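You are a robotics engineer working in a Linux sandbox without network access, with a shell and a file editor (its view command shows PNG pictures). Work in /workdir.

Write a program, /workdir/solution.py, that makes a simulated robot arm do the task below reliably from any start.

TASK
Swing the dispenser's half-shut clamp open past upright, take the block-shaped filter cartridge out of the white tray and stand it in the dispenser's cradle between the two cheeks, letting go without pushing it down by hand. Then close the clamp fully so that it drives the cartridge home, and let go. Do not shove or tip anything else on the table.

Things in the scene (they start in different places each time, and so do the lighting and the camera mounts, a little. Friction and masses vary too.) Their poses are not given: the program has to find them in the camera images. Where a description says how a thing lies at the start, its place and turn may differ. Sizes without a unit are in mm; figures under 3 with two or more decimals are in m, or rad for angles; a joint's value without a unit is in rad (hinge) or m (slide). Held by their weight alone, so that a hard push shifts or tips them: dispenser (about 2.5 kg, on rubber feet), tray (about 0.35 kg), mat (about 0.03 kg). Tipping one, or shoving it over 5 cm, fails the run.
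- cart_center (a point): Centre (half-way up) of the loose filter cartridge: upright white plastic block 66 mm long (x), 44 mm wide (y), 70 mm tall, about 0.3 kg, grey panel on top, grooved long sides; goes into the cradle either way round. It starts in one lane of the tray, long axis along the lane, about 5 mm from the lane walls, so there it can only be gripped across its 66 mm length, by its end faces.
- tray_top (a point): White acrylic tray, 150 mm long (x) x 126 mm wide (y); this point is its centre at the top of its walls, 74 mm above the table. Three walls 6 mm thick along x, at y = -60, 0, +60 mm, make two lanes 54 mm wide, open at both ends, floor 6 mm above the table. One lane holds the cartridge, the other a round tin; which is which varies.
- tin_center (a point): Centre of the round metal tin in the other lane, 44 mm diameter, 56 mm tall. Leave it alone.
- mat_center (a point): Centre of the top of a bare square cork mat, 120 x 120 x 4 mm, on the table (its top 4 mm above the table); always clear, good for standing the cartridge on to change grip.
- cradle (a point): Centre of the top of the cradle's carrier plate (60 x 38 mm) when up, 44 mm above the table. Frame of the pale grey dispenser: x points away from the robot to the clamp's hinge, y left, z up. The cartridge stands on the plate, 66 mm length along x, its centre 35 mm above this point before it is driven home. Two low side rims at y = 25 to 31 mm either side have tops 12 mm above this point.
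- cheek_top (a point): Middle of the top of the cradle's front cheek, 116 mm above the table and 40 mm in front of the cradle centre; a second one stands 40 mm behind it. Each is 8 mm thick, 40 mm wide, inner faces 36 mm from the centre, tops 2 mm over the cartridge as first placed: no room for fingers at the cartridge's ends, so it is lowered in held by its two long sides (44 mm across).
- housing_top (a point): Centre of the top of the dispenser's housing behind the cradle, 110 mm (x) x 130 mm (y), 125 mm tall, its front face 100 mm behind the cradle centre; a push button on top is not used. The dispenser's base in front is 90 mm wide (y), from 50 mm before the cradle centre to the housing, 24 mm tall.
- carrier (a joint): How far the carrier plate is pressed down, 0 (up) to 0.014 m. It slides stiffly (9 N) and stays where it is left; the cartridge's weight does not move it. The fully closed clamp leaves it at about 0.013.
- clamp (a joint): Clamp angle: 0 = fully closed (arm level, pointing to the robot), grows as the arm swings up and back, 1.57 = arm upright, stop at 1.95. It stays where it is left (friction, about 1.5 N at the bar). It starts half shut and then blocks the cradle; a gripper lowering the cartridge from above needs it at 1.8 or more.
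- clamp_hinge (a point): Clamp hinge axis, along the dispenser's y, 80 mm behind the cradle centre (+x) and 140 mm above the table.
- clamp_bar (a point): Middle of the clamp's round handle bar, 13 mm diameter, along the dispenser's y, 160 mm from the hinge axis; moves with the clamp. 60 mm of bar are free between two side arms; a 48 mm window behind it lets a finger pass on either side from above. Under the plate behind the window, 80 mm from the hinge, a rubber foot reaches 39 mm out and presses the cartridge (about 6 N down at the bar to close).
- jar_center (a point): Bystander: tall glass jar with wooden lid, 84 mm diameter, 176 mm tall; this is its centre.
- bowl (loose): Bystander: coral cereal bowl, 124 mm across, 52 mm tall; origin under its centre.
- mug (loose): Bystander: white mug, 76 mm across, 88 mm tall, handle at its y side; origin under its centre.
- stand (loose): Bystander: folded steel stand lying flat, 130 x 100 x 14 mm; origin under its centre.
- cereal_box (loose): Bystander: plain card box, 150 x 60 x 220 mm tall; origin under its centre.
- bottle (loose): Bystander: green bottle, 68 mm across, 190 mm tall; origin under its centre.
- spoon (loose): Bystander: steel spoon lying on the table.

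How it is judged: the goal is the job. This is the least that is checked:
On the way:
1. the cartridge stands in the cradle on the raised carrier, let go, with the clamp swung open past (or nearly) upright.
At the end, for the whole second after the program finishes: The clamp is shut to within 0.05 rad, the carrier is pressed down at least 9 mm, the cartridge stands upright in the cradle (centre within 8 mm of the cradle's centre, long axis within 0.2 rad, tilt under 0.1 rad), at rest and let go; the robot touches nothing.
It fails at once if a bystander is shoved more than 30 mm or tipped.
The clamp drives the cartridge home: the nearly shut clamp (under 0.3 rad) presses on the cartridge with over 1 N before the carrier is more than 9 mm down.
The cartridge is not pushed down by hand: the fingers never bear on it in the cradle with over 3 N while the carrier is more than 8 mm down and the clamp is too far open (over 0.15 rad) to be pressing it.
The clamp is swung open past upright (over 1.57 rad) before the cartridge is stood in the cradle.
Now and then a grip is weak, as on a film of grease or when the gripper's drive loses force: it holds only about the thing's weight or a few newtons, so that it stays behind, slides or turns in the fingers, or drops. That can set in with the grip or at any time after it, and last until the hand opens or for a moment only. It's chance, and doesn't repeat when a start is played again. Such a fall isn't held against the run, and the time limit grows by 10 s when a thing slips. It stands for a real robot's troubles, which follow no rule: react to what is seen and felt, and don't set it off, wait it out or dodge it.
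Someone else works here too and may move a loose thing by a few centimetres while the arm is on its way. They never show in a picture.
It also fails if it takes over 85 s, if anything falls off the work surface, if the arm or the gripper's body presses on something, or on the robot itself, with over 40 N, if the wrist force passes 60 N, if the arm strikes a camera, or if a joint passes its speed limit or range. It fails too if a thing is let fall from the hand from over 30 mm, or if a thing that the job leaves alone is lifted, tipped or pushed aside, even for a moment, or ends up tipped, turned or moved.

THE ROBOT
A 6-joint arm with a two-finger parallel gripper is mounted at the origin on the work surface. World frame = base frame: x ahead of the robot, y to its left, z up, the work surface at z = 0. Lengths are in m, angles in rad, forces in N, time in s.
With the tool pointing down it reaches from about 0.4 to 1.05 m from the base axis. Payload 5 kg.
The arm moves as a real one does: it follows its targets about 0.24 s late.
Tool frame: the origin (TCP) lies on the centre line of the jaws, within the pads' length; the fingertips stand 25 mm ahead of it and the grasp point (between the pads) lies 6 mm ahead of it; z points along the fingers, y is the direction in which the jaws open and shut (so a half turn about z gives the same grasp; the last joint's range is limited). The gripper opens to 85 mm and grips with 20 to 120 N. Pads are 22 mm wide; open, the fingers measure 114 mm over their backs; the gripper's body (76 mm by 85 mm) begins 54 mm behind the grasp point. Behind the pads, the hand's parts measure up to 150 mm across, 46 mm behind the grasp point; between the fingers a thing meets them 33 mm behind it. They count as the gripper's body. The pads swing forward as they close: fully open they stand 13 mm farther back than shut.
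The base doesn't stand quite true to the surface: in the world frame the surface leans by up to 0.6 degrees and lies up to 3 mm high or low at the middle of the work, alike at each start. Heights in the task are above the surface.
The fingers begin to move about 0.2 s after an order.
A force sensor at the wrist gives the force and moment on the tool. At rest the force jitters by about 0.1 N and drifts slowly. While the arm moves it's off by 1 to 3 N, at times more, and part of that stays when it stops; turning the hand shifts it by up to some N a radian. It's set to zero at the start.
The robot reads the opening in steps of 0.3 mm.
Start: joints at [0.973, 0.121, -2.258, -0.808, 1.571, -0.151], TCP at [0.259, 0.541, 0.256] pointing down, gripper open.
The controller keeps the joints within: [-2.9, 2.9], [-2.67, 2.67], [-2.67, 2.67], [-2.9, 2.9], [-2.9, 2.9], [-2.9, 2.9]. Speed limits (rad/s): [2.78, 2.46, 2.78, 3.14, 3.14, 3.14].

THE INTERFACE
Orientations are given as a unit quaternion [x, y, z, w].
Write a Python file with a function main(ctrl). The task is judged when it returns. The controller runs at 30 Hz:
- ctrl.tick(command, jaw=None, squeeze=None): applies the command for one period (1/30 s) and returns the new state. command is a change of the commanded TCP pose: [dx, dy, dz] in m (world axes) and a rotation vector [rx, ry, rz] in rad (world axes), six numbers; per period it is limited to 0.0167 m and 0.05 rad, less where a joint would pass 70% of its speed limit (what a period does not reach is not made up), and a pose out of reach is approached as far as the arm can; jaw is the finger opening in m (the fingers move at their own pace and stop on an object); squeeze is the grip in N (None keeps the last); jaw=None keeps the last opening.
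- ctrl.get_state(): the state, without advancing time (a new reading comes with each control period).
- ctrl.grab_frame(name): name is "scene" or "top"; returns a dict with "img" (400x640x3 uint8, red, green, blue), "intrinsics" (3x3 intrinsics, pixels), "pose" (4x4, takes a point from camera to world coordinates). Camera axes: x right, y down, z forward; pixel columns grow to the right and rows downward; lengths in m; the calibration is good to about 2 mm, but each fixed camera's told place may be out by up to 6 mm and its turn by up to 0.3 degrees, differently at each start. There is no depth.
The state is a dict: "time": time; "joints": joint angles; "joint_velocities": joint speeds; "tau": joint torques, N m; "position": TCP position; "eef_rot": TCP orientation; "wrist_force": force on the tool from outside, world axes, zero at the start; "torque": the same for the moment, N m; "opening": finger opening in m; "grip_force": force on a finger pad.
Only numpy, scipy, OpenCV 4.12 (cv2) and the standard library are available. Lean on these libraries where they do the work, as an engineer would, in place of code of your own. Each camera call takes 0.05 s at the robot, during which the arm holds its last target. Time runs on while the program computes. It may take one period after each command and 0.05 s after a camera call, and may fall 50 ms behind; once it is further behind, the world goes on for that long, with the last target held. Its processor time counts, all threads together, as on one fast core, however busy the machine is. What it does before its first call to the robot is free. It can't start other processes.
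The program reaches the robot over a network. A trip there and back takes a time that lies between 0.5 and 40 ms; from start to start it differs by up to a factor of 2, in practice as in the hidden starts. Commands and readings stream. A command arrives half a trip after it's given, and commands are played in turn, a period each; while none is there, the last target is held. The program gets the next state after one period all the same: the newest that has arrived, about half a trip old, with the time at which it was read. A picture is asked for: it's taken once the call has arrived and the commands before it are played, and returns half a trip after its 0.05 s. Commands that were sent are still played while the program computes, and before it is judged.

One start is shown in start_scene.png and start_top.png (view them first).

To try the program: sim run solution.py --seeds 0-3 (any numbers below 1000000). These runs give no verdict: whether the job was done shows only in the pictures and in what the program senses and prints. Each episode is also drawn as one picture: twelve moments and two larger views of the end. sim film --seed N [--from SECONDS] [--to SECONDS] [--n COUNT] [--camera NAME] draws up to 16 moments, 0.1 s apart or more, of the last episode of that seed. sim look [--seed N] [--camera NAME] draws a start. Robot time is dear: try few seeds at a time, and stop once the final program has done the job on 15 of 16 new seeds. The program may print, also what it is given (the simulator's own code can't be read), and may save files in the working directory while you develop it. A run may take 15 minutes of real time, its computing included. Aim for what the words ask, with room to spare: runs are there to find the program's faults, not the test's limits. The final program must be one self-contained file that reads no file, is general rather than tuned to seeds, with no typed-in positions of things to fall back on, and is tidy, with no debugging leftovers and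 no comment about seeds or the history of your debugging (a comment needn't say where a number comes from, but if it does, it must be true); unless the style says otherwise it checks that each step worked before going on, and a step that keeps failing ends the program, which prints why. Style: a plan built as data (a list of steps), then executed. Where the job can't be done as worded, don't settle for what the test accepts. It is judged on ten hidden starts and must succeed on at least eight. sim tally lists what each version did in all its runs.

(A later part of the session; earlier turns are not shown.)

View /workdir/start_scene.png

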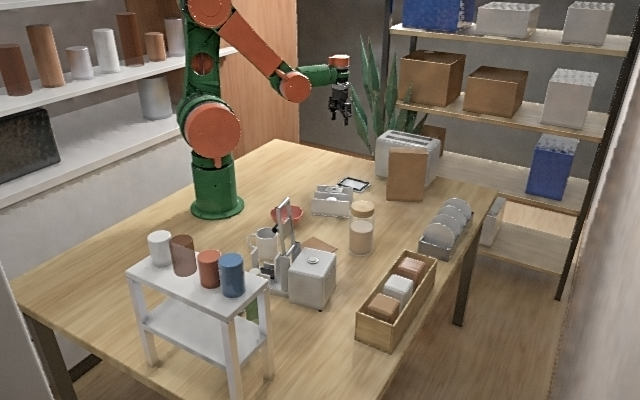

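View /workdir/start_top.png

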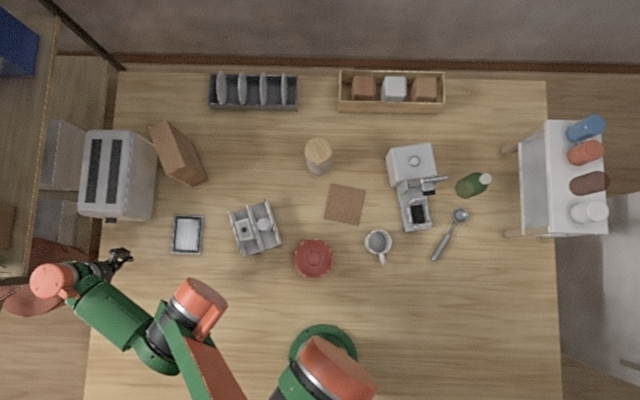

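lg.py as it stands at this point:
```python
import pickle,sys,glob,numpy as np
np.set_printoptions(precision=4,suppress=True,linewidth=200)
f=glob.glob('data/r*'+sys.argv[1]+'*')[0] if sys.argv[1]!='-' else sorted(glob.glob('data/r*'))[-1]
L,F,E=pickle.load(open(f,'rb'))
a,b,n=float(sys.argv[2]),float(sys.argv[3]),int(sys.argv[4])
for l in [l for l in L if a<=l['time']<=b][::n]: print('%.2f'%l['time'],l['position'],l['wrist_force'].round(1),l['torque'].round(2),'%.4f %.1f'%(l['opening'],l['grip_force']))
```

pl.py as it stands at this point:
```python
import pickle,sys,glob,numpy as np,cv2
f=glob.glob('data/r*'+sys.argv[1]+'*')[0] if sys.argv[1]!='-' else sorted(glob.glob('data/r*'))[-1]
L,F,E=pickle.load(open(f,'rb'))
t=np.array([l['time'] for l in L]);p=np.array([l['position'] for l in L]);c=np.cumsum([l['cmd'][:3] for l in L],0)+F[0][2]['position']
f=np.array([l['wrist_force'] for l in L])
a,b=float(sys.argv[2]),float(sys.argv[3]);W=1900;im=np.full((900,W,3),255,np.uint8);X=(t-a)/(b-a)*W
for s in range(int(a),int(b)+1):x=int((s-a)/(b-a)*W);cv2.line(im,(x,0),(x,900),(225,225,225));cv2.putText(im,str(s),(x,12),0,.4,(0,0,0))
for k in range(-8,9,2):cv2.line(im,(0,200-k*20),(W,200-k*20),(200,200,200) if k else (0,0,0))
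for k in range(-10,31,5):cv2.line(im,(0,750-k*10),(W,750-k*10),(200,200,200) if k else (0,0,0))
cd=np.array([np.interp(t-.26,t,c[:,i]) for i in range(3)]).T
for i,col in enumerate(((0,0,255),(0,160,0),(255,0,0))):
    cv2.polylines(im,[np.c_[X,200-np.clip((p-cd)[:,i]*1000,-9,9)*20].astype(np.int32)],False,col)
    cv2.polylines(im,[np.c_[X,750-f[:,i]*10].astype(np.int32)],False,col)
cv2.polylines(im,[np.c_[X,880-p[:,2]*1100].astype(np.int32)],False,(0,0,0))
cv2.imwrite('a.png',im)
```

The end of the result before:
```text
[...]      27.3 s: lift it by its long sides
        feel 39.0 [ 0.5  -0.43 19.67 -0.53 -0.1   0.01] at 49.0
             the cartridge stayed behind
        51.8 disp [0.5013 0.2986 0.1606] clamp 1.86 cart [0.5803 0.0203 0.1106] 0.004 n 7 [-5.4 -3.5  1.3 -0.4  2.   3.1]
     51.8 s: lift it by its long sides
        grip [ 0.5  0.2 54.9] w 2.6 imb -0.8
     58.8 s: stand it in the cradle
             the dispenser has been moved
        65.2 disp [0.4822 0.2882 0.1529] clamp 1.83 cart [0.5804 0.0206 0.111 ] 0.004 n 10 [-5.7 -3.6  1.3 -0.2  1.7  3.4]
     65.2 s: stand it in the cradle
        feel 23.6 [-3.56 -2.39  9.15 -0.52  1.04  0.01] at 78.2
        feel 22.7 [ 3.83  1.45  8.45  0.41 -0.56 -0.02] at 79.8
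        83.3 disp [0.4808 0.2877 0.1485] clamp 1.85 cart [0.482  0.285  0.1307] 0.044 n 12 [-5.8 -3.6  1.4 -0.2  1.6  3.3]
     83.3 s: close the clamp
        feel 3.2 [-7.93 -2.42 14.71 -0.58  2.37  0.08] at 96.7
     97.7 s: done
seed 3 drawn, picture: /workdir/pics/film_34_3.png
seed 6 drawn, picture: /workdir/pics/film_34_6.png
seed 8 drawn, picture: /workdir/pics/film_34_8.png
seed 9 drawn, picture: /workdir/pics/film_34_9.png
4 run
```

```bash
cd /workdir; python3 lg.py 27757 33.3 38 3; echo; python3 lg.py 27750 35.2 37.2 2; echo; python3 lg.py 27748 23 25.5 2;  python3 pl.py 27757 50 98
```

View /workdir/a.png

```text
33.32 [0.5851 0.0166 0.0766] [-0.8 -0.5  0.8] [-0.   -0.02  0.02] 0.0850 0.0
33.42 [0.5848 0.0166 0.0723] [-1.1 -0.8  0.2] [ 0.01 -0.01  0.02] 0.0850 0.0
33.52 [0.5845 0.0166 0.0677] [-0.7 -1.4  0.1] [ 0.01 -0.01  0.02] 0.0850 0.0
33.62 [0.5842 0.0167 0.0636] [-0.6 -0.2 -0.2] [ 0.01 -0.    0.02] 0.0850 0.0
33.72 [0.5842 0.0167 0.0607] [-0.6 -0.8  0.4] [ 0.   -0.    0.02] 0.0850 0.0
33.82 [0.5843 0.0167 0.0593] [-0.6 -0.6  0.1] [0.01 0.   0.02] 0.0850 0.0
33.92 [0.5846 0.0166 0.059 ] [-0.4 -1.  -0. ] [ 0.02 -0.01  0.03] 0.0850 0.0
34.02 [0.5849 0.0166 0.0593] [-0.8 -0.7  0. ] [0.01 0.01 0.03] 0.0850 0.0
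34.12 [0.585  0.0166 0.0594] [-0.9 -0.7  0. ] [ 0.   -0.01  0.02] 0.0727 0.0
34.22 [0.585  0.0166 0.0591] [-0.8 -1.   0.1] [ 0.   -0.    0.02] 0.0584 0.0
34.32 [0.5849 0.0166 0.0589] [ -4.6 -11.6  18.2] [-1.71  0.47  0.06] 0.0438 22.7
34.42 [0.585  0.0165 0.0589] [-2.6 -1.1  5.6] [0.01 0.37 0.02] 0.0438 22.7
34.52 [0.5849 0.0165 0.0589] [-0.5 -0.6  0.4] [ 0.02 -0.02  0.03] 0.0438 23.0
34.62 [0.5849 0.0165 0.0588] [ 0.2 -1.7  1.3] [-0.05 -0.15  0.03] 0.0438 17.1
34.72 [0.5847 0.0166 0.0592] [-0.6 -0.7 -1.1] [-0.01  0.03  0.02] 0.0438 14.3
34.82 [0.5854 0.0165 0.0615] [-0.6 -0.8 -1.2] [0.11 0.03 0.02] 0.0438 13.2
34.92 [0.5856 0.0165 0.0645] [-0.8 -0.4 -1.1] [0.13 0.   0.02] 0.0438 11.9
35.02 [0.5853 0.0165 0.067 ] [-0.5 -1.  -1.4] [-0.05 -0.02  0.02] 0.0438 10.8
35.12 [0.5852 0.0165 0.069 ] [-0.8 -1.4 -1.3] [-0.06 -0.02  0.02] 0.0438 13.6
35.22 [0.5852 0.0165 0.0703] [-0.6 -1.1 -1.2] [-0.07 -0.03  0.03] 0.0438 14.2
35.32 [0.585  0.0165 0.0705] [-0.2 -0.8 -0.2] [-0.02 -0.13  0.  ] 0.0438 14.3
35.42 [0.585  0.0165 0.0705] [-0.3 -1.3  0.3] [-0.1  -0.14  0.02] 0.0438 14.4
35.52 [0.5844 0.0166 0.0704] [-0.9 -0.7 -1.9] [ 0.   -0.05  0.02] 0.0438 14.3
35.62 [0.5844 0.0166 0.0714] [-1.  -0.2 -1.5] [0.09 0.03 0.02] 0.0438 13.7
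35.72 [0.5845 0.0166 0.0716] [-1.3 -0.6 -1.2] [0.06 0.05 0.03] 0.0438 14.1
35.82 [0.5847 0.0166 0.0716] [-1.  -0.2  1. ] [0.1  0.01 0.02] 0.0438 14.4
35.92 [0.5845 0.0166 0.0711] [-0.2 -1.2  0.6] [-0.09 -0.17  0.01] 0.0438 14.7
36.02 [0.5845 0.0166 0.0718] [-1.  -0.5 -1.7] [0.08 0.04 0.02] 0.0438 14.1
36.12 [0.5848 0.0166 0.0726] [-1.1 -0.6 -1.1] [0.09 0.05 0.03] 0.0438 13.7
36.22 [0.5848 0.0166 0.0726] [-1.2 -0.4 -1.4] [0.06 0.07 0.03] 0.0438 14.2
36.32 [0.585  0.0165 0.0724] [-0.8 -0.2  0.9] [0.14 0.02 0.02] 0.0438 14.5
36.42 [0.5846 0.0166 0.0718] [ 0.3 -1.5  1. ] [-0.1  -0.16  0.02] 0.0438 14.8
36.52 [0.5846 0.0166 0.0725] [-1.  -0.7 -1.4] [0.05 0.05 0.01] 0.0438 14.2
36.62 [0.5849 0.0165 0.0734] [-1.2 -0.4 -1.1] [0.1  0.03 0.02] 0.0438 13.7
36.72 [0.5849 0.0166 0.0735] [-0.7 -0.4 -0.5] [0.11 0.01 0.02] 0.0438 13.8
36.82 [0.585  0.0165 0.0734] [-0.9 -0.1  1.4] [0.17 0.02 0.02] 0.0438 14.0
36.92 [0.5847 0.0166 0.0725] [-0.2 -1.7  0.8] [-0.14 -0.09  0.02] 0.0438 14.5
37.02 [0.5843 0.0166 0.0726] [-0.5 -1.  -1.3] [-0.06 -0.01  0.02] 0.0438 14.2
37.12 [0.5848 0.0166 0.074 ] [-0.8 -0.3 -1.1] [0.09 0.04 0.02] 0.0438 14.1
37.22 [0.5849 0.0165 0.0743] [-1.  -0.5 -1. ] [0.09 0.04 0.02] 0.0438 14.2
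37.32 [0.5849 0.0166 0.0743] [-1.5 -0.   1. ] [0.15 0.12 0.02] 0.0438 14.5
37.42 [0.5848 0.0166 0.0736] [-0.5 -0.7  1.3] [ 0.01 -0.04  0.02] 0.0438 14.8
37.52 [0.5843 0.0166 0.0726] [ 0.3 -1.7  0.9] [-0.13 -0.16  0.03] 0.0438 15.3
37.62 [0.5844 0.0166 0.0735] [-0.8 -0.8 -1.8] [0.08 0.04 0.01] 0.0438 14.6
37.72 [0.585  0.0165 0.0749] [-0.9 -0.4 -0.8] [0.09 0.04 0.03] 0.0438 13.9
37.82 [0.5851 0.0165 0.075 ] [-0.9 -0.5 -1.1] [0.09 0.04 0.02] 0.0438 13.9
37.92 [0.5846 0.0166 0.0752] [-0.5 -0.7 -1.8] [-0.01 -0.07  0.02] 0.0438 13.8

35.21 [0.5674 0.072  0.0593] [ 0.9 -1.   0.1] [-0.04 -0.03  0.05] 0.0774 0.0
35.27 [0.5674 0.072  0.0593] [ 0.6 -0.9  0.1] [-0.03 -0.02  0.05] 0.0681 0.0
35.34 [0.5673 0.072  0.0591] [ 0.8 -1.1  0.1] [-0.03 -0.02  0.03] 0.0584 0.0
35.41 [0.5672 0.072  0.0589] [ 0.8 -1.2 -0.1] [-0.03 -0.02  0.05] 0.0485 0.0
35.48 [0.5673 0.072  0.0589] [-0.7 -1.1  3.2] [-0.04  0.32  0.04] 0.0438 22.1
35.54 [0.5674 0.072  0.0589] [-1.7 -0.6  6.6] [0.02 0.44 0.05] 0.0438 22.3
35.61 [0.5674 0.072  0.0589] [-1.5 -0.8  7. ] [0.03 0.46 0.05] 0.0438 22.3
35.67 [0.5674 0.072  0.0589] [-1.4 -0.8  6.9] [0.02 0.45 0.05] 0.0438 22.3
35.74 [0.5673 0.072  0.0589] [ 0.2 -0.8  3.6] [0.03 0.1  0.05] 0.0438 22.2
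35.81 [0.5672 0.072  0.0589] [ 0.6 -1.1 -2.4] [-0.04 -0.01  0.05] 0.0438 21.5
35.88 [0.5673 0.072  0.0597] [ 0.2 -1.  -2.2] [-0.03 -0.01  0.04] 0.0438 21.5
35.94 [0.5678 0.0719 0.0614] [ 1.1 -1.4 -2.5] [-0.02 -0.03  0.06] 0.0438 21.5
36.01 [0.568  0.072  0.0634] [ 1.  -1.  -2.4] [-0.03 -0.03  0.06] 0.0438 21.5
36.08 [0.5679 0.072  0.0653] [ 0.3 -1.  -1.9] [-0.03 -0.02  0.05] 0.0438 21.5
36.14 [0.5677 0.072  0.0669] [ 0.6 -0.9 -2. ] [-0.03 -0.02  0.05] 0.0438 21.5
36.21 [0.5676 0.072  0.0683] [ 0.9 -1.1 -1.8] [-0.03 -0.03  0.05] 0.0438 21.5
36.27 [0.5676 0.072  0.0695] [ 0.8 -1.  -1.8] [-0.02 -0.02  0.05] 0.0438 21.5
36.34 [0.5676 0.072  0.0702] [ 1.  -1.2 -2.4] [-0.03 -0.03  0.04] 0.0438 21.5
36.41 [0.5675 0.072  0.0705] [ 1.  -1.4 -2.6] [-0.03 -0.03  0.05] 0.0438 21.5
36.48 [0.5673 0.072  0.0704] [ 0.8 -1.3 -2.5] [-0.04 -0.03  0.05] 0.0438 21.5
36.54 [0.5668 0.072  0.0703] [ 0.8 -1.1 -2.4] [-0.03 -0.03  0.05] 0.0438 21.5
36.61 [0.5663 0.072  0.071 ] [ 0.4 -1.4 -2.7] [-0.04 -0.03  0.06] 0.0438 21.5
36.67 [0.5657 0.072  0.0734] [ 0.4 -1.7 -2.7] [-0.03 -0.03  0.05] 0.0438 21.5
36.74 [0.5655 0.072  0.0782] [ 0.3 -1.6 -3.3] [-0.02 -0.03  0.05] 0.0438 21.5
36.81 [0.5656 0.072  0.0857] [ 0.4 -1.5 -2.5] [-0.03 -0.03  0.05] 0.0438 21.5
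36.88 [0.5658 0.072  0.0955] [ 0.8 -0.7 -3.5] [-0.03 -0.04  0.05] 0.0438 21.5
36.94 [0.566  0.072  0.1073] [-0.5 -0.  -2.4] [-0.03 -0.04  0.05] 0.0438 21.5
37.01 [0.5662 0.072  0.1212] [ 0.6 -1.3 -1.6] [-0.03 -0.04  0.05] 0.0438 21.5
37.08 [0.5666 0.072  0.1372] [-0.9 -2.3 -0.5] [-0.04 -0.03  0.04] 0.0438 21.5
37.14 [0.5665 0.072  0.1546] [ 0.6 -2.3 -0.4] [-0.03 -0.04  0.06] 0.0438 21.5

23.01 [ 0.417  -0.2837  0.0627] [ 0.3 -0.1  0.1] [-0. -0.  0.] 0.0774 0.0
23.07 [ 0.417  -0.2837  0.0626] [-0.   0.4 -0.2] [ 0.   -0.   -0.01] 0.0681 0.0
23.14 [ 0.4171 -0.2838  0.0627] [-1.4  1.2  5. ] [ 0.31  0.47 -0.01] 0.0657 21.4
23.21 [ 0.4172 -0.2838  0.0627] [-2.6  2.3 14. ] [ 0.56  0.91 -0.01] 0.0657 22.6
23.27 [ 0.4172 -0.2838  0.0627] [-2.5  2.3 12.9] [ 0.54  0.88 -0.01] 0.0657 22.4
23.34 [ 0.4172 -0.2838  0.0627] [0.2 0.  2.3] [0.01 0.14 0.  ] 0.0657 22.3
23.41 [ 0.4171 -0.2837  0.0625] [ 1.  -0.5  2.4] [-0.08 -0.09  0.01] 0.0657 22.5
23.48 [ 0.4169 -0.2835  0.0625] [-0.   0.2 -2.3] [-0.02  0.03  0.01] 0.0657 22.8
23.54 [ 0.417  -0.2836  0.0632] [ 0.1  0.2 -2.9] [ 0.01  0.04 -0.01] 0.0657 22.9
23.61 [ 0.4172 -0.2839  0.0648] [ 0.1 -0.  -2.6] [ 0.01  0.04 -0.  ] 0.0657 22.9
23.68 [ 0.4173 -0.2839  0.0667] [-0.4  0.2 -2.5] [0.01 0.04 0.  ] 0.0657 22.9
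23.74 [ 0.4172 -0.2838  0.0686] [ 0.1  0.4 -2.6] [ 0.   -0.01  0.  ] 0.0657 22.9
23.81 [ 0.4172 -0.2838  0.0702] [ 0.   0.4 -2.5] [-0.01  0.   -0.  ] 0.0657 22.9
23.88 [ 0.4171 -0.2837  0.0717] [ 0.   0.5 -2.4] [ 0.   -0.01 -0.  ] 0.0657 22.9
23.94 [ 0.4171 -0.2837  0.0728] [ 0.1  0.5 -2.2] [0.02 0.05 0.01] 0.0657 22.9
24.01 [ 0.4171 -0.2838  0.0736] [ 0.2  0.3 -2.3] [0.01 0.02 0.  ] 0.0657 22.8
24.07 [ 0.4171 -0.2837  0.0739] [ 0.2  0.1 -2.7] [-0.01 -0.01  0.  ] 0.0657 22.8
24.14 [ 0.4169 -0.2836  0.0738] [ 0.9 -0.4  1. ] [-0.08 -0.08  0.01] 0.0657 23.3
24.21 [ 0.4167 -0.2833  0.0738] [ 0.7 -0.2 -1.7] [-0.06 -0.03  0.01] 0.0657 23.0
24.27 [ 0.4161 -0.2827  0.0742] [-0.1  0.4 -3.1] [-0.02 -0.05 -0.01] 0.0657 22.9
24.34 [ 0.4155 -0.2822  0.0764] [ 0.2  0.2 -4.7] [-0.02  0.01 -0.  ] 0.0654 24.7
24.41 [ 0.4152 -0.2819  0.081 ] [-0.3  0.6 -3.9] [0.01 0.01 0.  ] 0.0654 24.7
24.48 [ 0.4152 -0.2819  0.0882] [-0.8  0.2 -3.9] [-0.02  0.   -0.01] 0.0654 24.7
24.54 [ 0.4153 -0.282   0.0976] [-0.3  0.4 -3.6] [-0.   -0.01  0.  ] 0.0654 24.7
24.61 [ 0.4154 -0.2821  0.1092] [ 0.3  0.5 -2.9] [-0.01 -0.    0.01] 0.0654 24.7
24.68 [ 0.4156 -0.2823  0.1231] [ 1.4 -0.9 -3.2] [-0.01 -0.    0.  ] 0.0654 24.7
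24.74 [ 0.4159 -0.2826  0.1392] [ 0.8 -1.3 -2.9] [-0.05 -0.04 -0.  ] 0.0654 24.7
24.81 [ 0.4159 -0.2825  0.1566] [-0.2  0.1 -3.4] [ 0.    0.01 -0.  ] 0.0654 24.7
24.88 [ 0.4162 -0.2824  0.175 ] [-0.1  0.1 -2.5] [-0.02  0.03 -0.  ] 0.0654 24.7
24.94 [ 0.4175 -0.282   0.1938] [-0.7 -0.2 -2.3] [-0.03  0.03 -0.  ] 0.0654 24.7
25.01 [ 0.4199 -0.2805  0.2118] [-0.3  0.5 -1.6] [-0.06  0.04  0.  ] 0.0654 24.8
25.07 [ 0.4234 -0.277   0.2277] [-0.3 -0.7 -3. ] [-0.07  0.04 -0.01] 0.0654 24.8
25.14 [ 0.4281 -0.2711  0.2409] [-0.4 -0.6 -2.3] [-0.07  0.05  0.  ] 0.0654 24.8
25.21 [ 0.4341 -0.2627  0.2514] [-0.8 -0.8 -1.8] [-0.07  0.05 -0.01] 0.0654 24.8
25.27 [ 0.4414 -0.252   0.2593] [ 0.7 -1.  -2.8] [-0.06  0.05 -0.01] 0.0654 24.8
25.34 [ 0.4502 -0.2387  0.265 ] [-0.6 -0.8 -2. ] [-0.07  0.05 -0.01] 0.0654 24.8
25.41 [ 0.4601 -0.2231  0.2685] [-0.1  0.6 -2.6] [-0.06  0.03 -0.  ] 0.0654 24.8
25.48 [ 0.4706 -0.2056  0.2702] [ 0.3 -0.8 -1.7] [-0.04  0.01 -0.01] 0.0654 24.8
```

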